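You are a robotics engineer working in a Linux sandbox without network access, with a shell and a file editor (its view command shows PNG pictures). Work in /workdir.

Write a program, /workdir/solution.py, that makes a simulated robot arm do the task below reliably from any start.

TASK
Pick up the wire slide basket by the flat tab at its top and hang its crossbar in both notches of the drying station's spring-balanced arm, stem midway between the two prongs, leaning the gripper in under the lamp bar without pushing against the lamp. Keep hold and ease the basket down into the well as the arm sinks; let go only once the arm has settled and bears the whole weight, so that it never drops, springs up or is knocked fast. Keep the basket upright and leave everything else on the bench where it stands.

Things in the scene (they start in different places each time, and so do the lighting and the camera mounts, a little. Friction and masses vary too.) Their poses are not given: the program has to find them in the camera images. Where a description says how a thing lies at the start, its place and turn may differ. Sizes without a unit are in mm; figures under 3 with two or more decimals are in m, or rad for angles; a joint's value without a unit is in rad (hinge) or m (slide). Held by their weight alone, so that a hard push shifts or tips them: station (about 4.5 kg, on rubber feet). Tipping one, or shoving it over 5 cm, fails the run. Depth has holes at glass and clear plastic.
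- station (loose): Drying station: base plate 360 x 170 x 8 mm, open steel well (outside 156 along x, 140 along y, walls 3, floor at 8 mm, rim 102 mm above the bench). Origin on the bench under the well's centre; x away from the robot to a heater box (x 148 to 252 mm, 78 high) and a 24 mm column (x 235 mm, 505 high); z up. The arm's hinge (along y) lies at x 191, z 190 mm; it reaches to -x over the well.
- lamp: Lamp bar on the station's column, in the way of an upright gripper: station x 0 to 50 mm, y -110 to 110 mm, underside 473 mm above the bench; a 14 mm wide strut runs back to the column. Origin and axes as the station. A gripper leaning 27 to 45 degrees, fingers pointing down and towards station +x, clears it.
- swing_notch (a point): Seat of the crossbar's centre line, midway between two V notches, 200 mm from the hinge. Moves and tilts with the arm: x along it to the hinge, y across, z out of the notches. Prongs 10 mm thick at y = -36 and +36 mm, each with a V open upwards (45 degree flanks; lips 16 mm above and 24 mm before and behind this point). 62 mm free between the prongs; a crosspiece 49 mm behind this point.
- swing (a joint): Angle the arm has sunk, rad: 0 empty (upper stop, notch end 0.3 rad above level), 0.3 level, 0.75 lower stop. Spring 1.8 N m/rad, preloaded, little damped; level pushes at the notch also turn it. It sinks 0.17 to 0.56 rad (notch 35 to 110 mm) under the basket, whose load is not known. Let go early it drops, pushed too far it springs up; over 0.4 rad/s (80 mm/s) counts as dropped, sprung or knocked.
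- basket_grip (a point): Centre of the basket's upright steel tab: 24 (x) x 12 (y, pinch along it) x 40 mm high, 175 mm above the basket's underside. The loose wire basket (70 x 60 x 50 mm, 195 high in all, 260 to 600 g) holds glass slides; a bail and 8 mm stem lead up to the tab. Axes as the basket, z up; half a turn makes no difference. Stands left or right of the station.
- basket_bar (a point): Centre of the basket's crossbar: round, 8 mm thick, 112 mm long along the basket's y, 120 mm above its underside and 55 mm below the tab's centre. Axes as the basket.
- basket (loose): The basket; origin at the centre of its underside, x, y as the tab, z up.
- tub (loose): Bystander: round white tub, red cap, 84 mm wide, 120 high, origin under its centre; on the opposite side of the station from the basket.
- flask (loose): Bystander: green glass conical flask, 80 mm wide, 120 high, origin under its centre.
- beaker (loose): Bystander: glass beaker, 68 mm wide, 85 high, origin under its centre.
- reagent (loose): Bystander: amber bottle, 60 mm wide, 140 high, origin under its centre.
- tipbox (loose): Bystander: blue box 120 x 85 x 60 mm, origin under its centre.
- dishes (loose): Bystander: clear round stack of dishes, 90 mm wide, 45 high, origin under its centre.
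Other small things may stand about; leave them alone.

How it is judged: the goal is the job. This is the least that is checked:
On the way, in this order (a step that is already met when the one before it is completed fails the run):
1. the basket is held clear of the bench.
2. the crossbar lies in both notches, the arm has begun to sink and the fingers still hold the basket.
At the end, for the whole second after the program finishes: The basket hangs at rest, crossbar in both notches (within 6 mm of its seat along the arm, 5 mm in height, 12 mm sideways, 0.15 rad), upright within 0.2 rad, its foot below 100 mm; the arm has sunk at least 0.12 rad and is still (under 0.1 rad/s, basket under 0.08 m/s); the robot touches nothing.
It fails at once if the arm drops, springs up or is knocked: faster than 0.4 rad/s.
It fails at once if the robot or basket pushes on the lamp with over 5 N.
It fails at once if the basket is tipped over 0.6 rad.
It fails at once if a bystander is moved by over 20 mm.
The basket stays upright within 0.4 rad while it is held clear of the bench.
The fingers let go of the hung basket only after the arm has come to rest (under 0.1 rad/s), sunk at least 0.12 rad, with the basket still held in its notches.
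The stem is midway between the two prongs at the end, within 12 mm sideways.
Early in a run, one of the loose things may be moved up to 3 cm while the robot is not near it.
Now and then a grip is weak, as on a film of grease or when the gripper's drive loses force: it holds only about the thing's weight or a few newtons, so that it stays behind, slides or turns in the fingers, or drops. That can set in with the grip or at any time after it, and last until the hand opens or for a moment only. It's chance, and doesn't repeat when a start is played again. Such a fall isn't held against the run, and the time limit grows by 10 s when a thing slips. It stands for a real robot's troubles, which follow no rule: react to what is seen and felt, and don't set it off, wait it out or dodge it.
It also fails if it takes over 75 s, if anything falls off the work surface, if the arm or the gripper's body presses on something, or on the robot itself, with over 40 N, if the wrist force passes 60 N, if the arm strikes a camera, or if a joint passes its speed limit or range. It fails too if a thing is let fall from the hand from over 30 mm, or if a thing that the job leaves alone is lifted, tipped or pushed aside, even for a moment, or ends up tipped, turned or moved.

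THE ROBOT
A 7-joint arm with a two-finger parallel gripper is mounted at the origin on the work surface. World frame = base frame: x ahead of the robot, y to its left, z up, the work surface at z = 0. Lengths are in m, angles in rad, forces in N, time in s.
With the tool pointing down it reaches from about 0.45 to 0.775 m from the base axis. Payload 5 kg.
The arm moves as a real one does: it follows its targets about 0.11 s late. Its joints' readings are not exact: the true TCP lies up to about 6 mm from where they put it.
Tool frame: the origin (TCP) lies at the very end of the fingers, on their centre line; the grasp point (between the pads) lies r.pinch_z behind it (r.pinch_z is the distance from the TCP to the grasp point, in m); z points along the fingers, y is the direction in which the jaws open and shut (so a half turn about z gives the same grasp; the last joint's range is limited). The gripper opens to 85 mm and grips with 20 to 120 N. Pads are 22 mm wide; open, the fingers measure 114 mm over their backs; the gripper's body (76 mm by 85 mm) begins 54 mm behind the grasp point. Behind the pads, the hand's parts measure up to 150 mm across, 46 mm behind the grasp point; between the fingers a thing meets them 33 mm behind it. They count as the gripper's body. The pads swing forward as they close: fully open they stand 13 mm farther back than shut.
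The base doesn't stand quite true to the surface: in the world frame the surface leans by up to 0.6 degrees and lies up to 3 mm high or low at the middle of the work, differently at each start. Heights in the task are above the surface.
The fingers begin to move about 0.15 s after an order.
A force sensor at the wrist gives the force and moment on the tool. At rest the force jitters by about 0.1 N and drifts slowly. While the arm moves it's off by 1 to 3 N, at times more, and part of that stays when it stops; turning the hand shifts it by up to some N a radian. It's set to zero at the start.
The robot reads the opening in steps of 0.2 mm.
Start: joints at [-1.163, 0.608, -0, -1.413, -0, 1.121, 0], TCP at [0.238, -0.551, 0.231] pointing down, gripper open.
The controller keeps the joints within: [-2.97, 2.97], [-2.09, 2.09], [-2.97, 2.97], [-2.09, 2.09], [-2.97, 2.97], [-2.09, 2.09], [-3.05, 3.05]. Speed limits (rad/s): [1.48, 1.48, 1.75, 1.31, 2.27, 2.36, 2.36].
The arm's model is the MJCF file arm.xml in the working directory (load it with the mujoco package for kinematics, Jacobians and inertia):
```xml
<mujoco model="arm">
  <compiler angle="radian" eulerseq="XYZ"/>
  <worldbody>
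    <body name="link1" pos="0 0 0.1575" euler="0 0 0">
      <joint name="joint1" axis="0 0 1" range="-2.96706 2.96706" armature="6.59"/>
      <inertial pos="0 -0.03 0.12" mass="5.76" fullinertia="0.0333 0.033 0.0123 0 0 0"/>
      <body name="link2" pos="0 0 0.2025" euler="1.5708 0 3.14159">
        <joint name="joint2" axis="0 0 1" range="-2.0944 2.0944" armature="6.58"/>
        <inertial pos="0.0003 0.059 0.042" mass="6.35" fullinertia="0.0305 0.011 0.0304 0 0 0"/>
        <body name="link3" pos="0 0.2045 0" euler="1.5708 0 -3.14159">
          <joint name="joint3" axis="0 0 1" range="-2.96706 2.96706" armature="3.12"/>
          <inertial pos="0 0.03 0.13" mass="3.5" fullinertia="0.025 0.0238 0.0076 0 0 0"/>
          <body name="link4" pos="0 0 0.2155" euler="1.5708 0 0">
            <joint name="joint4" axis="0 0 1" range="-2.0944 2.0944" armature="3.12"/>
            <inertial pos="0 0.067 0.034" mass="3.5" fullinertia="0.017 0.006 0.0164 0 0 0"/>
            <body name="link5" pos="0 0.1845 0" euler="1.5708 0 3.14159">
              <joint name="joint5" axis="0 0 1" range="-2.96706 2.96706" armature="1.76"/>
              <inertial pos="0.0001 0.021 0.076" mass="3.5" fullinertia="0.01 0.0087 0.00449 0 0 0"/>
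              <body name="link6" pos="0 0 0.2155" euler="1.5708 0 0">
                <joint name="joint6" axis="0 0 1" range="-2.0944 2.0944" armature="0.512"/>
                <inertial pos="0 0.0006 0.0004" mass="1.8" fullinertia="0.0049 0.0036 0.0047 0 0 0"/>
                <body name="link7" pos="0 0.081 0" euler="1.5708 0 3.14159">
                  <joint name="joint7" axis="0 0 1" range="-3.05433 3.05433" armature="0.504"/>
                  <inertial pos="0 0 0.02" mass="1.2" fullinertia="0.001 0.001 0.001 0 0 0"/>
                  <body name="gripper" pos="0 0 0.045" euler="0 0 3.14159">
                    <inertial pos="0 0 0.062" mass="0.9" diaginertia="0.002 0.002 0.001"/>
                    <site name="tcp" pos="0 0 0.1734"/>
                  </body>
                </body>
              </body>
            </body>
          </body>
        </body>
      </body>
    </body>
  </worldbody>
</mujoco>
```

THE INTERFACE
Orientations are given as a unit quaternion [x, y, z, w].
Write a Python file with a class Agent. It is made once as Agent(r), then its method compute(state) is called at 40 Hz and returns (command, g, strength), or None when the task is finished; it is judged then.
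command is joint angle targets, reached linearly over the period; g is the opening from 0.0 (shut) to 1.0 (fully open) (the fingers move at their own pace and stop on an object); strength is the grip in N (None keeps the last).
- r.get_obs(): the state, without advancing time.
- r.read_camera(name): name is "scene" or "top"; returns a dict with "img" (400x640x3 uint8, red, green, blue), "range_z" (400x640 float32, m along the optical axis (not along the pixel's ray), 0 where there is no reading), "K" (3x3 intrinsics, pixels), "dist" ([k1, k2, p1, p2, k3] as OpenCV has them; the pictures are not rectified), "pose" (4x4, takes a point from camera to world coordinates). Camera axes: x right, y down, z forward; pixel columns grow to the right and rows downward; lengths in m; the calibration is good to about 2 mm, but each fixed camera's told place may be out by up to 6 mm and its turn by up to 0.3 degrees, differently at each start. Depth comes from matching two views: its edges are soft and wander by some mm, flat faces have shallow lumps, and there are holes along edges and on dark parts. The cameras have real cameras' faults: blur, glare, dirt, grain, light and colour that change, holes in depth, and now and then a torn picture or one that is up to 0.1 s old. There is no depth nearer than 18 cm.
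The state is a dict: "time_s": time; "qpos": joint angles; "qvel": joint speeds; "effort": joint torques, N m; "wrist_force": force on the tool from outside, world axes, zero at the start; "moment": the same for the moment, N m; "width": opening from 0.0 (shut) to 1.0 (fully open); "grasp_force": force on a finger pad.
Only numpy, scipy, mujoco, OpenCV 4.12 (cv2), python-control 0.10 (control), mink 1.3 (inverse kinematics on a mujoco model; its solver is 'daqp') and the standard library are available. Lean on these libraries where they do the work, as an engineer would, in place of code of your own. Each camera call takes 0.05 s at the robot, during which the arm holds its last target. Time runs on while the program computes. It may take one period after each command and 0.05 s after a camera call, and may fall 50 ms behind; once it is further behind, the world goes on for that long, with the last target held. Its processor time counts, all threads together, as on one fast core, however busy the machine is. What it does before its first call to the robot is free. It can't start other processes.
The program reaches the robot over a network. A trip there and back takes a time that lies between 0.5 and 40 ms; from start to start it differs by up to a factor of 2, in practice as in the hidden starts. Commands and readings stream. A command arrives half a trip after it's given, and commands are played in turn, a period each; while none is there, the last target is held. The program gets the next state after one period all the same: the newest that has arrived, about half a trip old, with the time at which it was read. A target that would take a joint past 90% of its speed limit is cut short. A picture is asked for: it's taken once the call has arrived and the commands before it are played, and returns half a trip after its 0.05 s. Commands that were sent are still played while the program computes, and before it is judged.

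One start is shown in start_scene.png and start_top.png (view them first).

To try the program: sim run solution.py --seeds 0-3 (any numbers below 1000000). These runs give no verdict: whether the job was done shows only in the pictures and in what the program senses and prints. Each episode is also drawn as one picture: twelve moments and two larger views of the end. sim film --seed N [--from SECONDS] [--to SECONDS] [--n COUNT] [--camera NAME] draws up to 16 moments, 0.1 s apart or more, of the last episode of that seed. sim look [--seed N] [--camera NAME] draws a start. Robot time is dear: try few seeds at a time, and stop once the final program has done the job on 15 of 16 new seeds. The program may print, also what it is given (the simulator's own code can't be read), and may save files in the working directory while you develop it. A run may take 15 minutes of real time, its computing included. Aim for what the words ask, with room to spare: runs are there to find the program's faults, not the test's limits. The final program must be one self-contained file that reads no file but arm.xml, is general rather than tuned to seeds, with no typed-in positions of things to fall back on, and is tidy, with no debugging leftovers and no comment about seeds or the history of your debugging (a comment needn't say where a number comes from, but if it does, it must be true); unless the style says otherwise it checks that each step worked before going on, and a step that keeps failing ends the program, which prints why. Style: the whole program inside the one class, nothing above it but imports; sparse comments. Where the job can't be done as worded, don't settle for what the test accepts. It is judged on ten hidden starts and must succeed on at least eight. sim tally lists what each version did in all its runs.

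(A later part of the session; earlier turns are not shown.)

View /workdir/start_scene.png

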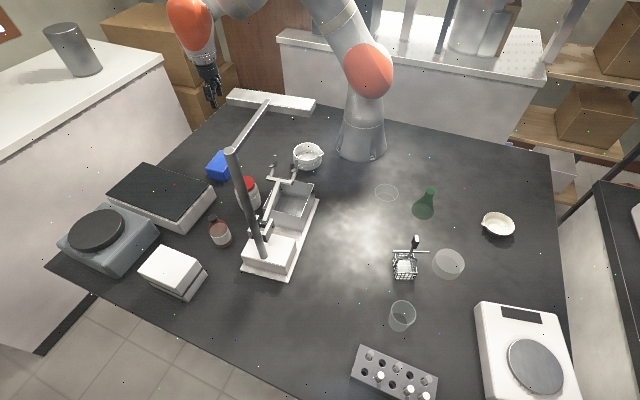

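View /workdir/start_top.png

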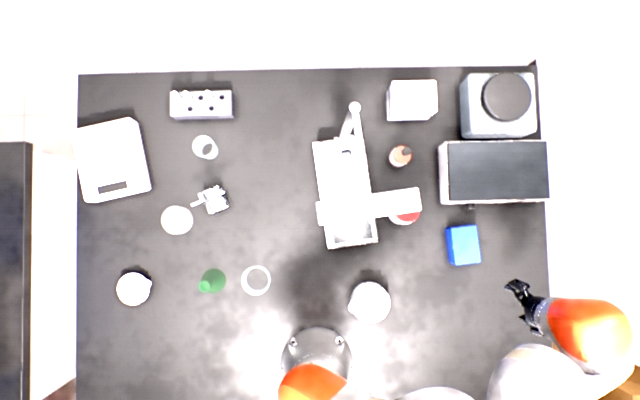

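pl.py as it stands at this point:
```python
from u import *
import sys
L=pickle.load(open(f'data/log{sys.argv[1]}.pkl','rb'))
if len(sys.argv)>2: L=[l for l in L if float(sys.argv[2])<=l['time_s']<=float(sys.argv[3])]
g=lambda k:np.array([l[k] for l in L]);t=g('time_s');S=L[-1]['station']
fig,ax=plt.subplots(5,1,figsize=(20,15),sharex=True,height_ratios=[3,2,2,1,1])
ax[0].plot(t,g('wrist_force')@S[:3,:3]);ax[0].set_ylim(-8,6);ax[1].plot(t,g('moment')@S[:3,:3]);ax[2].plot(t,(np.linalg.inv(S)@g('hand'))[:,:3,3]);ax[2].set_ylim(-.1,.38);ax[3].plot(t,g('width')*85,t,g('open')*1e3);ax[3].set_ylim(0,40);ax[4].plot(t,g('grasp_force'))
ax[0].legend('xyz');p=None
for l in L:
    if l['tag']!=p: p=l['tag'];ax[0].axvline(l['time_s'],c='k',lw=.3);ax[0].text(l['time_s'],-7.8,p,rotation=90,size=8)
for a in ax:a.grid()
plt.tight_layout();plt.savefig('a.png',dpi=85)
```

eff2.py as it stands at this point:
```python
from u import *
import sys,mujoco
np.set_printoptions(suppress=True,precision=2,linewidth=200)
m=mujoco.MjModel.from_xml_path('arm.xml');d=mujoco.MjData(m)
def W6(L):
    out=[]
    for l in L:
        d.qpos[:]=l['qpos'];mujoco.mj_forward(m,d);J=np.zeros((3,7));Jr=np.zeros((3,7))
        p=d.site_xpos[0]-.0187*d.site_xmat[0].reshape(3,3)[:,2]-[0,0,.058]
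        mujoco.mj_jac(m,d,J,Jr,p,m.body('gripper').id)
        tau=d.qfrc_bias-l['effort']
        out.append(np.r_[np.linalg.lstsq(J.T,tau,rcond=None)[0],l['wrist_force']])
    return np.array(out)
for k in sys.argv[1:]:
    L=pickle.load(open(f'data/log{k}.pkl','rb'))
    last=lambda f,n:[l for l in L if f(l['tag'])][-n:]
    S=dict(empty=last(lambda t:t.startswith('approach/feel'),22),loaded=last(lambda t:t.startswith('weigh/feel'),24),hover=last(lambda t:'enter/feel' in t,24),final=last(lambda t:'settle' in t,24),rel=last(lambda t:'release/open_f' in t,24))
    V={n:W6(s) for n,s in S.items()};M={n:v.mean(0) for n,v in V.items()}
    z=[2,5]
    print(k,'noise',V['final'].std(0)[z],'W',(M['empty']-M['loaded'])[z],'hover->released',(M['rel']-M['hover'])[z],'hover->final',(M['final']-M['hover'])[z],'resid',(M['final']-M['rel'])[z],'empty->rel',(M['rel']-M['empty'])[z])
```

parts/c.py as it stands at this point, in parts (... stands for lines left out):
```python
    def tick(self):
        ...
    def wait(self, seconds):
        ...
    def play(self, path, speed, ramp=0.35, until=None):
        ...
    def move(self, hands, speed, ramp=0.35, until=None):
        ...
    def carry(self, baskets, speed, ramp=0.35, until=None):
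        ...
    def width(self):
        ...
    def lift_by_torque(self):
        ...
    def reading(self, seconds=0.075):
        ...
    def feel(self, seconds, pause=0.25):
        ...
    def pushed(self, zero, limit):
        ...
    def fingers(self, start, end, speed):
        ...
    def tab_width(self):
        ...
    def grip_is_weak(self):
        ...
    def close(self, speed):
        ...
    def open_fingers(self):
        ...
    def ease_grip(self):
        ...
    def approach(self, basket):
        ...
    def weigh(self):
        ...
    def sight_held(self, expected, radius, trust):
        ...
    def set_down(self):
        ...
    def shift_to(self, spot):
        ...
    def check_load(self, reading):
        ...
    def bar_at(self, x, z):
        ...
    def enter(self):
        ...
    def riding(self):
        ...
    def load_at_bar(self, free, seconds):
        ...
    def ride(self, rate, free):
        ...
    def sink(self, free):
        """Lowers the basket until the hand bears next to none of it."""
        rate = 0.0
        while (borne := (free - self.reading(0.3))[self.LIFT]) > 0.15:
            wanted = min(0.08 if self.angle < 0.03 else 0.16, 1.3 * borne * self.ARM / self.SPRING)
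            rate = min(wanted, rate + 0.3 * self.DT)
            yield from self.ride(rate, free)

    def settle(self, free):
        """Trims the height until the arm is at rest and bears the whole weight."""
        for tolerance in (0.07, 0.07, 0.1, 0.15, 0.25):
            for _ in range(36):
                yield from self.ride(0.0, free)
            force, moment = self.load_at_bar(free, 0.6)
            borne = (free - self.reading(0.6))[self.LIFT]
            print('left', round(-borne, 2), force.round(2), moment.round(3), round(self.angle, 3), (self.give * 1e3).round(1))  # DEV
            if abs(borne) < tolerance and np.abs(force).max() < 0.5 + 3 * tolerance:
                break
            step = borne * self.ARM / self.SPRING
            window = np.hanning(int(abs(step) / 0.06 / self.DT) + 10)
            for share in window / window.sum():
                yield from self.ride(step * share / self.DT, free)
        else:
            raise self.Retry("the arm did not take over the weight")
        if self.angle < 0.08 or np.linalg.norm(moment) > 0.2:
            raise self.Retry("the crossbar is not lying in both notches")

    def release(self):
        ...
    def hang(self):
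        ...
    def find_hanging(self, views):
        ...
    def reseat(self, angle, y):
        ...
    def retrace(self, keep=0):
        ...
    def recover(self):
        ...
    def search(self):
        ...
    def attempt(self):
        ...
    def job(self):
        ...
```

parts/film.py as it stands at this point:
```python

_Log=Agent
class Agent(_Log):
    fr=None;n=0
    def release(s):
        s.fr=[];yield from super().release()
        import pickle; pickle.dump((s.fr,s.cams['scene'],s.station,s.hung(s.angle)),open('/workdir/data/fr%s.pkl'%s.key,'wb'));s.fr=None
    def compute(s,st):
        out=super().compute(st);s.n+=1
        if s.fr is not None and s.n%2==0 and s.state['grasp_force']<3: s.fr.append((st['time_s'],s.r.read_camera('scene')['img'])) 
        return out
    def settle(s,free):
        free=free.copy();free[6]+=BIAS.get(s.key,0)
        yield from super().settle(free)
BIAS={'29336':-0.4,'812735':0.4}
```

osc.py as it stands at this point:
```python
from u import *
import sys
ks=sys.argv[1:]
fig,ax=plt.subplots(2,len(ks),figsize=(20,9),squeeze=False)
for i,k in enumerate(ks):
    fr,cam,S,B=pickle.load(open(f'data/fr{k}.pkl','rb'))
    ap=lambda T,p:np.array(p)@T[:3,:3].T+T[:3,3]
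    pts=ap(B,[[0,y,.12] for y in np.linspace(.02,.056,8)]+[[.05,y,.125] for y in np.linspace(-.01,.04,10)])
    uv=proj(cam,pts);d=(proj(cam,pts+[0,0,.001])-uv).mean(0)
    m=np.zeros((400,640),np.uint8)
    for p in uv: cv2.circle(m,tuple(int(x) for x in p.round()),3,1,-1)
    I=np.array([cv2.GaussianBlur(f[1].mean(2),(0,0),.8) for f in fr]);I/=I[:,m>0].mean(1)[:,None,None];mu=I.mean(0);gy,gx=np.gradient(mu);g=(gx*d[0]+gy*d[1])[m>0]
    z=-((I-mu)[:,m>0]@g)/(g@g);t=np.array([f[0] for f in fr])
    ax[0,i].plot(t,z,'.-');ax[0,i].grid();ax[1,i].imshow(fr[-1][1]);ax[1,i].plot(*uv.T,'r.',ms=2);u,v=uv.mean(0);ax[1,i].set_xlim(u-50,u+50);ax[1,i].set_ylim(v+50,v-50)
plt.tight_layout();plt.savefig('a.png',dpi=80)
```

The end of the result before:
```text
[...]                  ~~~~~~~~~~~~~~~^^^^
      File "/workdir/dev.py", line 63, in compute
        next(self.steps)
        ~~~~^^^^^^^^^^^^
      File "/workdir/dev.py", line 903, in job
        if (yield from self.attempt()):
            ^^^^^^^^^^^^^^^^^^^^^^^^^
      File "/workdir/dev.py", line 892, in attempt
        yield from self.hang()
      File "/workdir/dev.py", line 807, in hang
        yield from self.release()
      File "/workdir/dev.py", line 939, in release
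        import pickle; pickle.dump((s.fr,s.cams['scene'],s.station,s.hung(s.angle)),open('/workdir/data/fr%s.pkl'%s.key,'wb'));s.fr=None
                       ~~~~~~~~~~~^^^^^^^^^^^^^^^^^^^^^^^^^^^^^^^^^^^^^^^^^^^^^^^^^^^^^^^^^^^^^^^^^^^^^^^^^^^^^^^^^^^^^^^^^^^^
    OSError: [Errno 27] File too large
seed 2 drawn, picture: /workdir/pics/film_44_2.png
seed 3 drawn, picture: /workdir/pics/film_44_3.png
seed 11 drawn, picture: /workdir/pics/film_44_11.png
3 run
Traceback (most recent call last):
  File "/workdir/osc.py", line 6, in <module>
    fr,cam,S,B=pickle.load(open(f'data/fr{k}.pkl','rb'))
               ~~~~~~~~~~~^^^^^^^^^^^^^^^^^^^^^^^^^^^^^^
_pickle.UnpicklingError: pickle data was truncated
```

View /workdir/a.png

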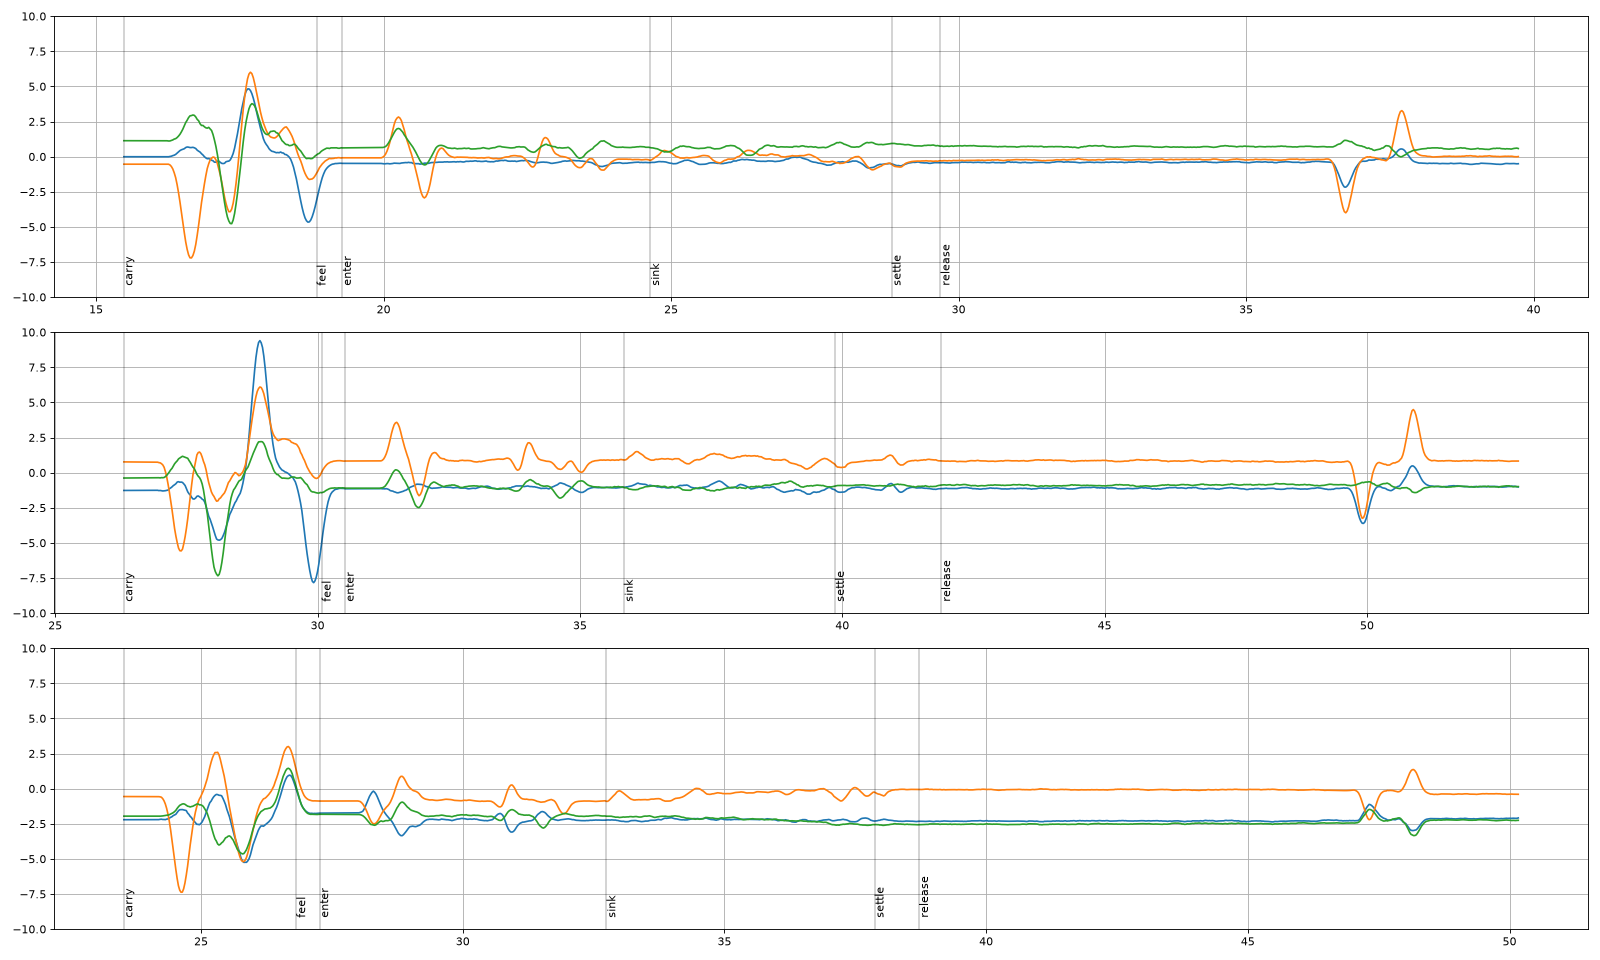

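```bash
cd /workdir; cat > eff3.py <<'E'
import sys;ks=sys.argv[1:];sys.argv=['x'];exec(open('eff2.py').read())
from scipy.ndimage import uniform_filter1d as U
fig,ax=plt.subplots(len(ks),1,figsize=(20,4.5*len(ks)),squeeze=False)
for A,k in zip(ax[:,0],ks):
    L=pickle.load(open(f'data/log{k}.pkl','rb'));L=[l for l in L if any(x in l['tag'] for x in('sink','settle','ease','release/open'))]
    V=W6(L);V-=V[-15:].mean(0);t=np.array([l['time_s'] for l in L]);z=np.array([l['hand'][2,3] for l in L])
    A.plot(t,U(V[:,2],4),t,U(V[:,5],4),t,-45*(z-z[-1]),'k--',t,U(V[:,0],6),'r:');A.set_ylim(-1.5,1);A.grid();p=None
    for l in L:
        g=l['tag'].split('/')[1]
        if g!=p:p=g;A.axvline(l['time_s'],c='k',lw=.3);A.text(l['time_s'],-1.4,p,rotation=90)
plt.tight_layout();plt.savefig('a.png',dpi=80)
E
python eff3.py 29336 812735 468718
```

View /workdir/a.png

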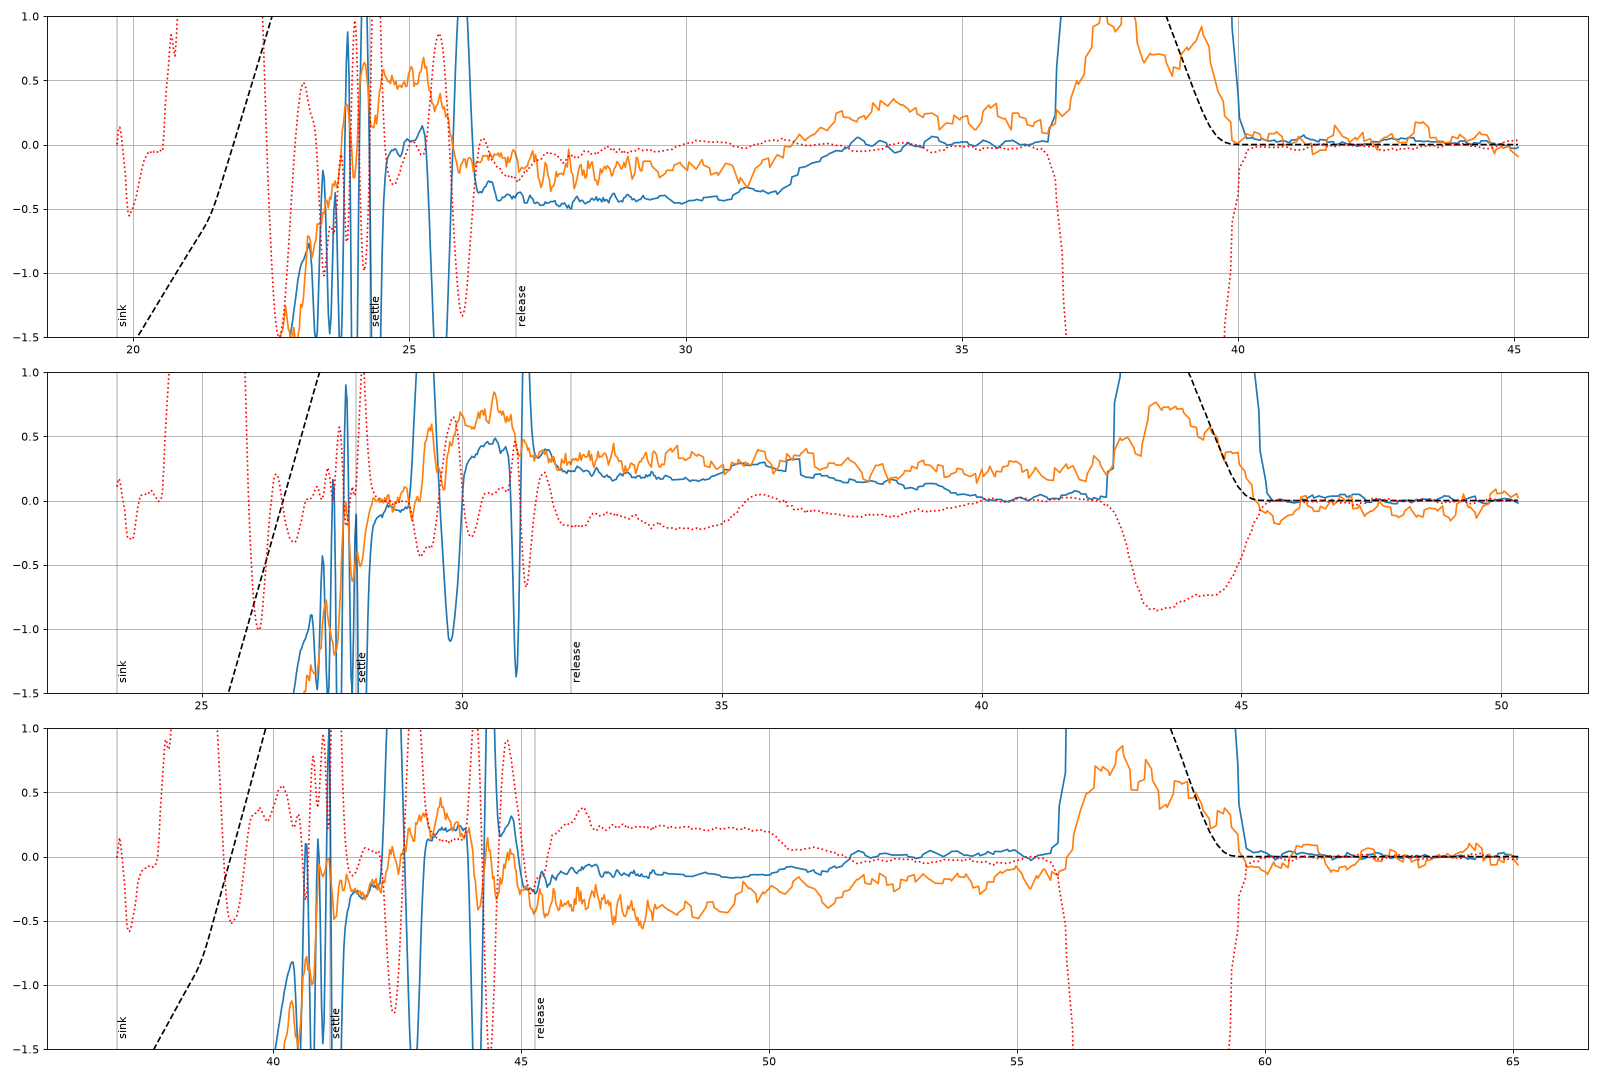

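```bash
cd /workdir; rm -f data/fr*.pkl; python - <<'E'
def sub(s,a,b):
    assert a in s,a
    return s.replace(a,b)
s=open('parts/c.py').read()
s=sub(s,"(free - self.reading(0.3))[self.LIFT]) > 0.15:","(free - self.reading(0.3))[2]) > 0.25:")
s=sub(s,"until the hand bears next to none of it","until the wrist bears next to none of it")
s=sub(s,'''            for _ in range(36):
                yield from self.ride(0.0, free)
            force, moment = self.load_at_bar(free, 0.6)
            borne = (free - self.reading(0.6))[self.LIFT]
''','''            for _ in range(18):
                yield from self.ride(0.0, free)
            borne = (free - (yield from self.feel(0.4)))[self.LIFT]
            force, moment = self.load_at_bar(free, 0.4)
''')
s=sub(s,"step = borne * self.ARM","step = 0.85 * borne * self.ARM")
s=sub(s,"(0.07, 0.07, 0.1, 0.15, 0.25)","(0.08, 0.1, 0.12, 0.15, 0.25)")
open('parts/c.py','w').write(s)
E
cat > parts/film.py <<'E'

_Log=Agent
class Agent(_Log):
    fr=None;n=0
    def snap(s):
        im=s.r.read_camera('scene')['img'];s.fr.append((s.r.get_obs()['time_s'],im[90:340,220:450].copy()))
    def ease_grip(s):
        s.fr=[];yield from super().ease_grip()
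        for i in range(12): s.snap()
        import pickle; pickle.dump((s.fr,{k:s.cams['scene'][k] for k in('K','dist','pose')},s.station,s.hung(s.angle)),open('/workdir/data/fr%s.pkl'%s.key,'wb'));s.fr=None
    def compute(s,st):
        out=super().compute(st);s.n+=1
        if s.fr is not None and s.n%2==0 and s.state['grasp_force']<3: s.snap()
        return out
    def settle(s,free):
        free=free.copy();free[6]+=BIAS.get(s.key,0)
        yield from super().settle(free)
BIAS={'29336':-0.4,'389388':0.4}
E
python - <<'E'
s=open('/workdir/osc.py').read()
s=s.replace("    ap=lambda","    fr=[(t,np.pad(im,((90,60),(220,190),(0,0)))) for t,im in fr]\n    ap=lambda")
a=s.index("    I=np.array");b=s.index("    ax[0,i].plot")
s=s[:a]+'''    I=np.array([cv2.GaussianBlur(f[1].mean(2),(0,0),.8) for f in fr]);I/=I[:,m>0].mean(1)[:,None,None];z=[0]
    for A,Bm in zip(I,I[1:]):
        gy,gx=np.gradient((A+Bm)/2);g=(gx*d[0]+gy*d[1])[m>0];z.append(z[-1]-((Bm-A)[m>0]@g)/(g@g))
    z=np.array(z);t=np.array([f[0] for f in fr]);print(k,'travel mm',z[-1].round(1),'peak mm/s',np.abs(np.diff(z)/np.diff(t)).max().round(1))
'''+s[b:]
s=s.replace("[[0,y,.12] for y in np.linspace(.02,.056,8)]+","")
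open('/workdir/osc.py','w').write(s)
E
cat parts/{a,b,c,log,film}.py > dev.py; sim run dev.py --seeds 2,15; python osc.py 29336 389388
```

View /workdir/a.png

```text
seed 2: ran (39.47 s, 1.36 s of it while the program computed)
  peaks (forces smoothed over 0.04 s; joint_speed as a share of its limit): {'wrist_N': 6.91, 'joint_speed': 0.61}
  printed:
    key 29336
    plan 26 False [ 0.51  -0.165] [0.558 0.067] 0.8833
    WEIGH [5.38 5.76]
    sight [-0.4  0.  -0. ] 4
    sight [ 1.5 -0.3 -0.2] 10
    left 0.0 [ 0.09  0.22 -0.  ] [-0.028  0.049 -0.009] 0.443 [ 0.8 -0.1  0.8 -2.7]
    RESIDUAL -0.32 34.0083
    Done: arm sunk 0.46 rad, stem +2 mm from the middle.
seed 15: ran (59.64 s, 2.37 s of it while the program computed)
  peaks (forces smoothed over 0.04 s; joint_speed as a share of its limit): {'wrist_N': 14.13, 'joint_speed': 0.65}
  printed:
    key 389388
    plan 30 True [0.536 0.233] [0.491 0.083] 0.8583
    setdown 0.035 [ 0.1  0.8 -0.3]
    plan 66 False [0.458 0.297] [0.491 0.083] 20.15
    WEIGH [3.42 3.68]
    sight [-2.2 -1.1 -0. ] 9
    sight [ 1.1 -1.1 -0.3] 12
    left -0.29 [-0.13 -0.18 -0.12] [ 0.061 -0.03   0.047] 0.274 [ 1.   0.1 -5.7 10. ]
    left 0.05 [-0.    0.41  0.05] [-0.002 -0.028  0.023] 0.301 [ 1.   0.  -4.8 11.4]
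    RESIDUAL 0.43 54.3083
    Done: arm sunk 0.27 rad, stem -1 mm from the middle.
seed 2 drawn, picture: /workdir/pics/film_46_2.png
seed 15 drawn, picture: /workdir/pics/film_46_15.png
2 run
29336 travel mm -5.2 peak mm/s 18.2
389388 travel mm 3.9 peak mm/s 7.4
```

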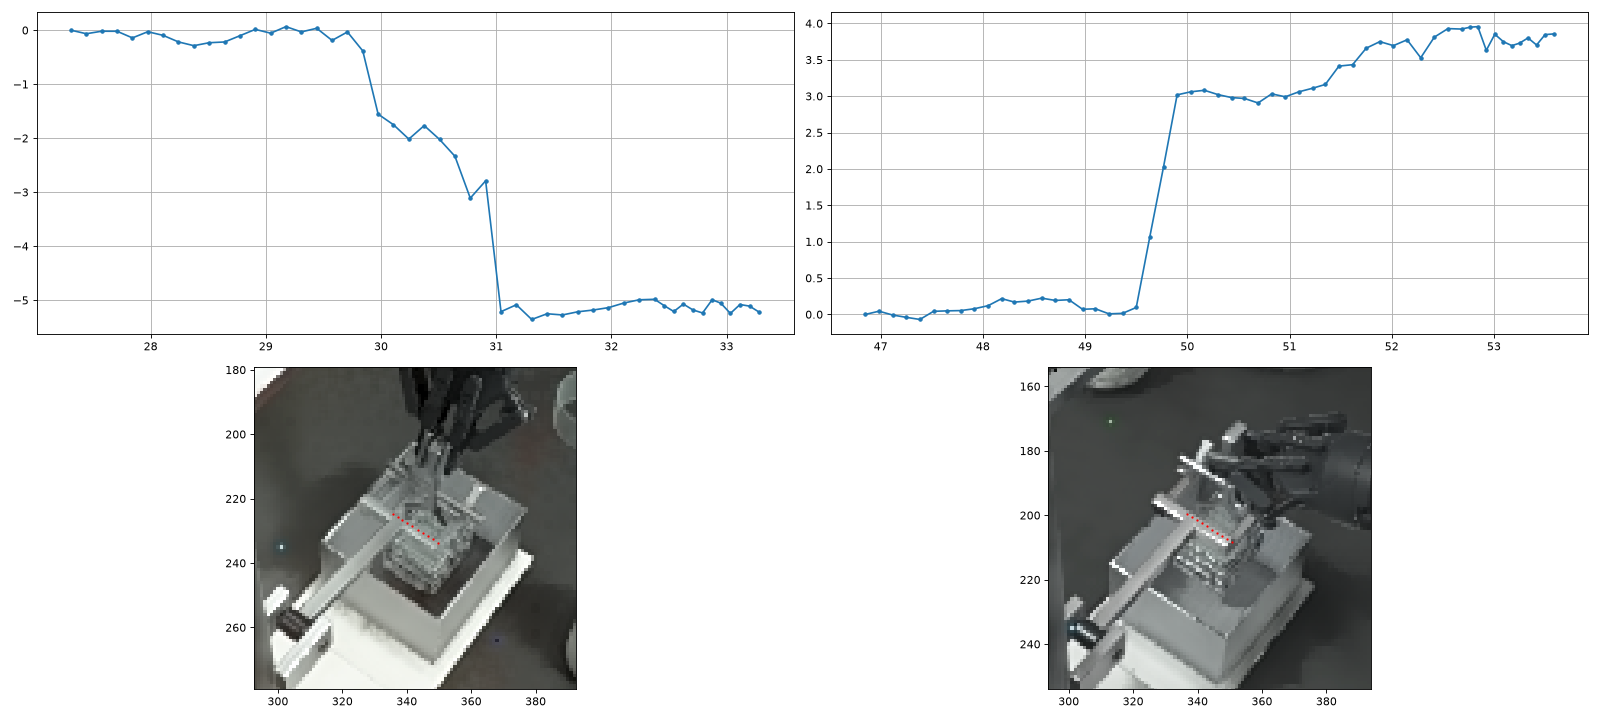

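```bash
cd /workdir; cat > parts/inj.py <<'E'

_Log=Agent
class Agent(_Log):
    n=0
    def compute(s,st):
        out=super().compute(st)
        tag,delay,dur=PLAN[s.key]
        if out is not None and (s.n or s.log[-1]['tag'].startswith(tag)):
            s.n+=1
            if s.n==delay: print('INJECT',st['time_s'])
            if delay<=s.n<delay+dur: out=(out[0],(s.tab_width()+0.001)/.085,out[2])
        return out
PLAN={'829671':('hang/sink',30,25),'464311':('hang/carry',55,20),'189206':('hang/carry',12,3),'812735':('hang/sink',2,25)}
E
cat parts/{a,b,c,log,inj}.py > dev.py; sim run dev.py --seeds 0,1,3,5
```

```text
seed 0: ran (19.97 s, 1.24 s of it while the program computed)
  peaks (forces smoothed over 0.04 s; joint_speed as a share of its limit): {'wrist_N': 6.49, 'joint_speed': 0.65}
  printed:
    key 464311
    plan 66 False [ 0.506 -0.226] [0.487 0.043] 0.8917
    WEIGH [4.97 5.1 ]
    sight None 3
    INJECT 12.1667
    13.0 s: the basket slipped out of the fingers; trying again.
    Giving up: no upright basket is to be seen on the bench.
seed 1: ran (52.66 s, 1.93 s of it while the program computed)
  peaks (forces smoothed over 0.04 s; joint_speed as a share of its limit): {'wrist_N': 6.68, 'joint_speed': 0.5}
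  printed:
    key 829671
    plan 29 False [ 0.628 -0.28 ] [0.574 0.024] 0.8917
    The basket is not where the fingers expected it; looking again.
    WEIGH [5.14 5.6 ]
    sight [ 1.3  5.1 -0. ] 6
    sight [ 0.8 -0.9  0.2] 7
    INJECT 25.0917
    26.0 s: the basket slipped out of the fingers; trying again.
    left 0.08 [-0.26  0.19  0.08] [-0.123  0.013  0.059] 0.458 [-0.   0.1 -2.2  1.8]
    RESIDUAL 0.11 47.2667
    Done: arm sunk 0.45 rad, stem +1 mm from the middle.
seed 3: ran (63.43 s, 2.07 s of it while the program computed)
  peaks (forces smoothed over 0.04 s; joint_speed as a share of its limit): {'wrist_N': 7.22, 'joint_speed': 0.52}
  printed:
    key 812735
    plan 66 False [ 0.492 -0.224] [0.471 0.004] 0.8667
    The basket is not where the fingers expected it; looking again.
    WEIGH [5.67 6.04]
    sight [ 0.4  0.7 -0. ] 8
    sight [-0.4 -1.4 -0.4] 14
    INJECT 23.2667
    24.2 s: the basket slipped out of the fingers; trying again.
    35.8 s: the grip is weak; trying again.
    left -0.09 [-0.28 -0.36 -0.08] [0.015 0.008 0.011] 0.506 [ 0.4  0.2 -0.2  0. ]
    left 0.09 [-0.04 -0.02  0.2 ] [-0.018  0.006  0.007] 0.515 [ 0.4  0.2 -0.4  0. ]
    RESIDUAL 0.09 58.1083
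    Done: arm sunk 0.51 rad, stem -1 mm from the middle.
seed 5: ran (51.87 s, 1.95 s of it while the program computed)
  peaks (forces smoothed over 0.04 s; joint_speed as a share of its limit): {'wrist_N': 9.63, 'joint_speed': 0.65}
  printed:
    key 189206
    plan 24 False [0.554 0.253] [0.536 0.006] 0.9083
    WEIGH [4.   4.28]
    sight [ 0.2 -2.1 -0. ] 11
    INJECT 13.5083
    13.9 s: the basket slipped out of the fingers; trying again.
    plan 24 False [0.562 0.242] [0.536 0.006] 16.0583
    WEIGH [4.02 4.19]
    sight [ 0.9 -2.7 -0. ] 12
    sight [ 0.8  1.3 -0.2] 10
    left -0.1 [ 0.02 -0.26 -0.04] [0.015 0.005 0.03 ] 0.324 [ 2.5  0.  -1.5  5.8]
    left -0.01 [ 0.04 -0.11 -0.  ] [ 0.016 -0.007  0.033] 0.333 [ 2.5  0.  -1.3  5.9]
    RESIDUAL -0.02 46.5083
    Done: arm sunk 0.33 rad, stem +0 mm from the middle.
seed 0 drawn, picture: /workdir/pics/film_50_0.png
seed 1 drawn, picture: /workdir/pics/film_50_1.png
seed 3 drawn, picture: /workdir/pics/film_50_3.png
seed 5 drawn, picture: /workdir/pics/film_50_5.png
4 run
```

View /workdir/pics/film_50_0.png

```bash
cd /workdir; python pl.py 812735 22 48; python - <<'E'
import pickle,numpy as np
np.set_printoptions(suppress=True,precision=2,linewidth=200)
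L=pickle.load(open('data/log812735.pkl','rb'))
for l in L:
    if 35.2<l['time_s']<36.1: print(l['time_s'],l['tag'],l['wrist_force'],round(l['open']*1e3,1),round(l['width']*85,1),round(l['grasp_force'],1))
E
```

View /workdir/a.png

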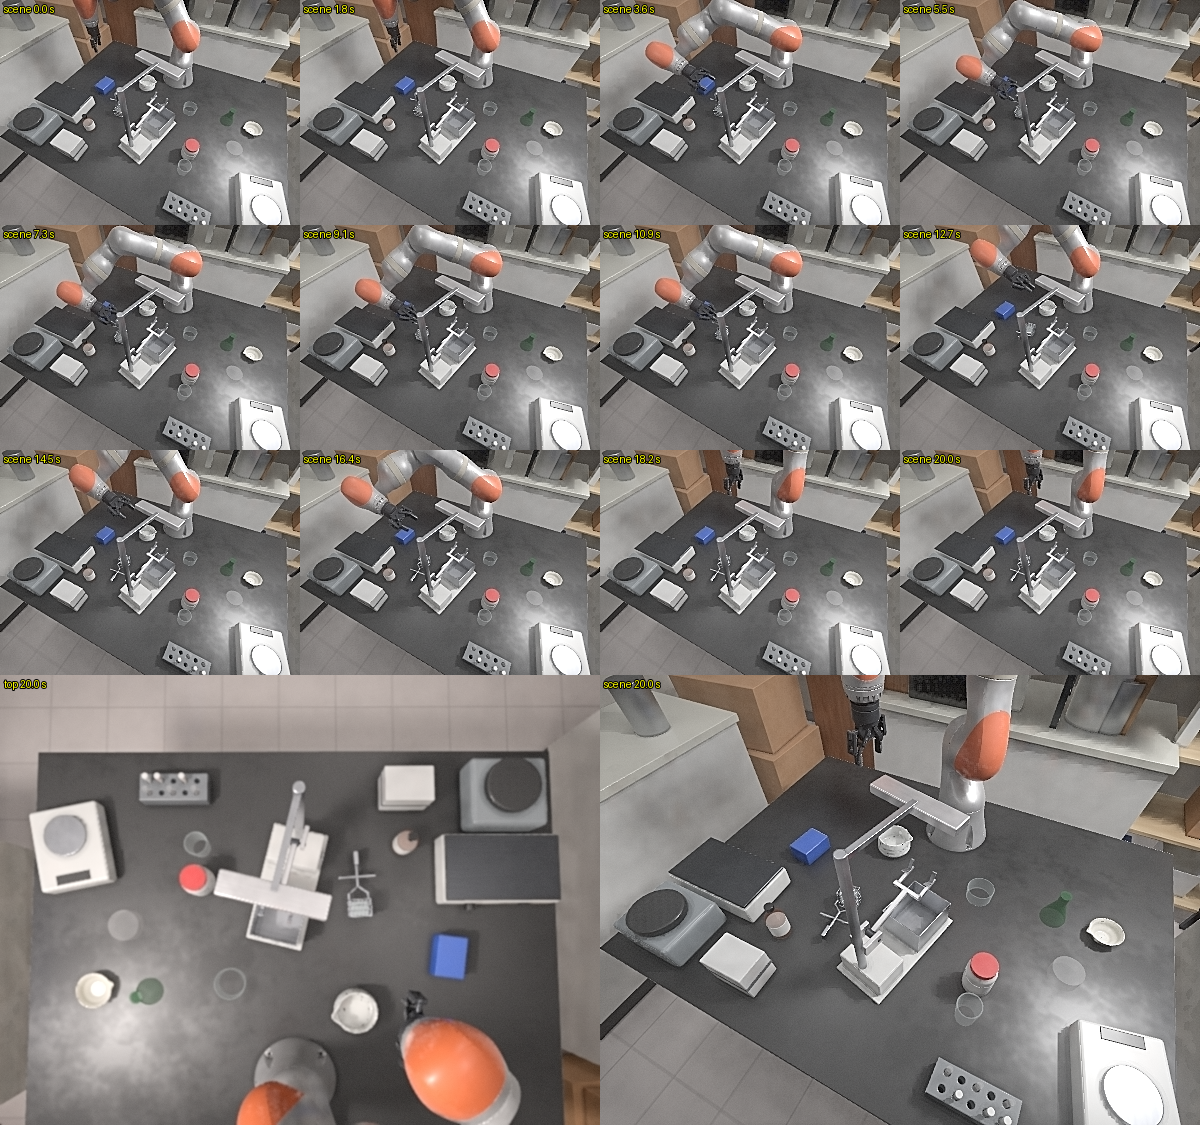

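```text
35.2083 reseat/close/fingers [ 0.13 -0.73  0.16] 23.4 25.7 0.0
35.2333 reseat/close/fingers [ 0.04 -0.67  0.32] 23.1 25.6 0.0
35.2583 reseat/close/fingers [ 0.07 -0.63  0.41] 22.8 25.2 0.0
35.2833 reseat/close/fingers [ 0.7  -0.68  0.59] 22.5 25.0 0.3
35.3083 reseat/close/fingers [-0.09 -0.84  0.45] 22.2 24.6 0.1
35.3333 reseat/close/fingers [ 0.04 -0.52  0.31] 21.9 24.4 0.0
35.3583 reseat/close/fingers [ 0.18 -0.77  0.23] 21.6 24.2 3.0
35.3833 reseat/close/fingers [ 2.66 -0.75  1.06] 21.3 24.0 7.8
35.4083 reseat/close/fingers [ 2.59 -0.54  0.91] 21.0 23.8 14.3
35.4333 reseat/close/wait [ 2.6  -0.83  0.88] 0.0 23.6 21.4
35.4583 reseat/close/wait [ 2.51 -0.86  0.83] 0.0 23.4 28.9
35.4833 reseat/close/wait [ 2.65 -1.25  1.02] 0.0 23.2 36.6
35.5083 reseat/close/wait [ 2.64 -1.35  1.02] 0.0 23.2 44.4
35.5333 reseat/close/wait [ 2.32 -1.24  1.04] 0.0 23.0 52.2
35.5583 reseat/close/wait [ 2.55 -1.59  1.07] 0.0 22.8 60.0
35.5833 reseat/close/wait [ 2.51 -1.58  0.91] 0.0 22.8 67.8
35.6083 reseat/close/wait [ 3.99 -1.16  0.95] 0.0 22.6 75.4
35.6333 reseat/close/wait [ 4.41 -1.31  1.56] 0.0 22.6 75.4
35.6583 reseat/close/wait [ 3.94 -1.26  1.28] 0.0 22.6 75.4
35.6833 reseat/close/wait [3.91 0.1  1.31] 0.0 23.2 42.1
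35.7083 reseat/close/wait [ 4.02 -0.09  1.43] 0.0 23.4 30.2
35.7333 reseat/close/wait [4.19 0.14 1.23] 0.0 23.4 26.4
35.7583 reseat/close/wait [ 3.92 -0.13  1.27] 0.0 23.4 25.0
35.7833 reseat/close/wait [ 3.74 -0.22  1.34] 0.0 23.6 24.6
35.8083 reseat/close/wait [ 4.19 -0.06  1.11] 0.0 23.6 24.4
35.8333 wait [ 4.31 -0.25  1.31] 85.0 23.6 24.4
35.8583 wait [ 4.13 -0.35  1.06] 85.0 23.6 24.3
35.8833 wait [ 4.06 -0.02  1.18] 85.0 23.6 24.3
35.9083 wait [ 4.1  -0.02  1.25] 85.0 23.6 24.3
35.9333 wait [ 4.07 -0.31  1.19] 85.0 23.6 24.3
35.9583 wait [ 3.88 -0.26  1.26] 85.0 23.6 24.3
35.9833 wait [ 3.87 -0.13  1.23] 85.0 23.6 24.3
36.0083 wait [ 4.06 -0.25  1.25] 85.0 23.6 24.3
36.0333 wait [-0.09 -0.65  0.41] 85.0 25.9 0.0
36.0583 wait [ 0.26 -0.74  0.7 ] 85.0 29.3 0.0
36.0833 wait [ 0.3  -0.75  0.39] 85.0 33.1 0.0
```

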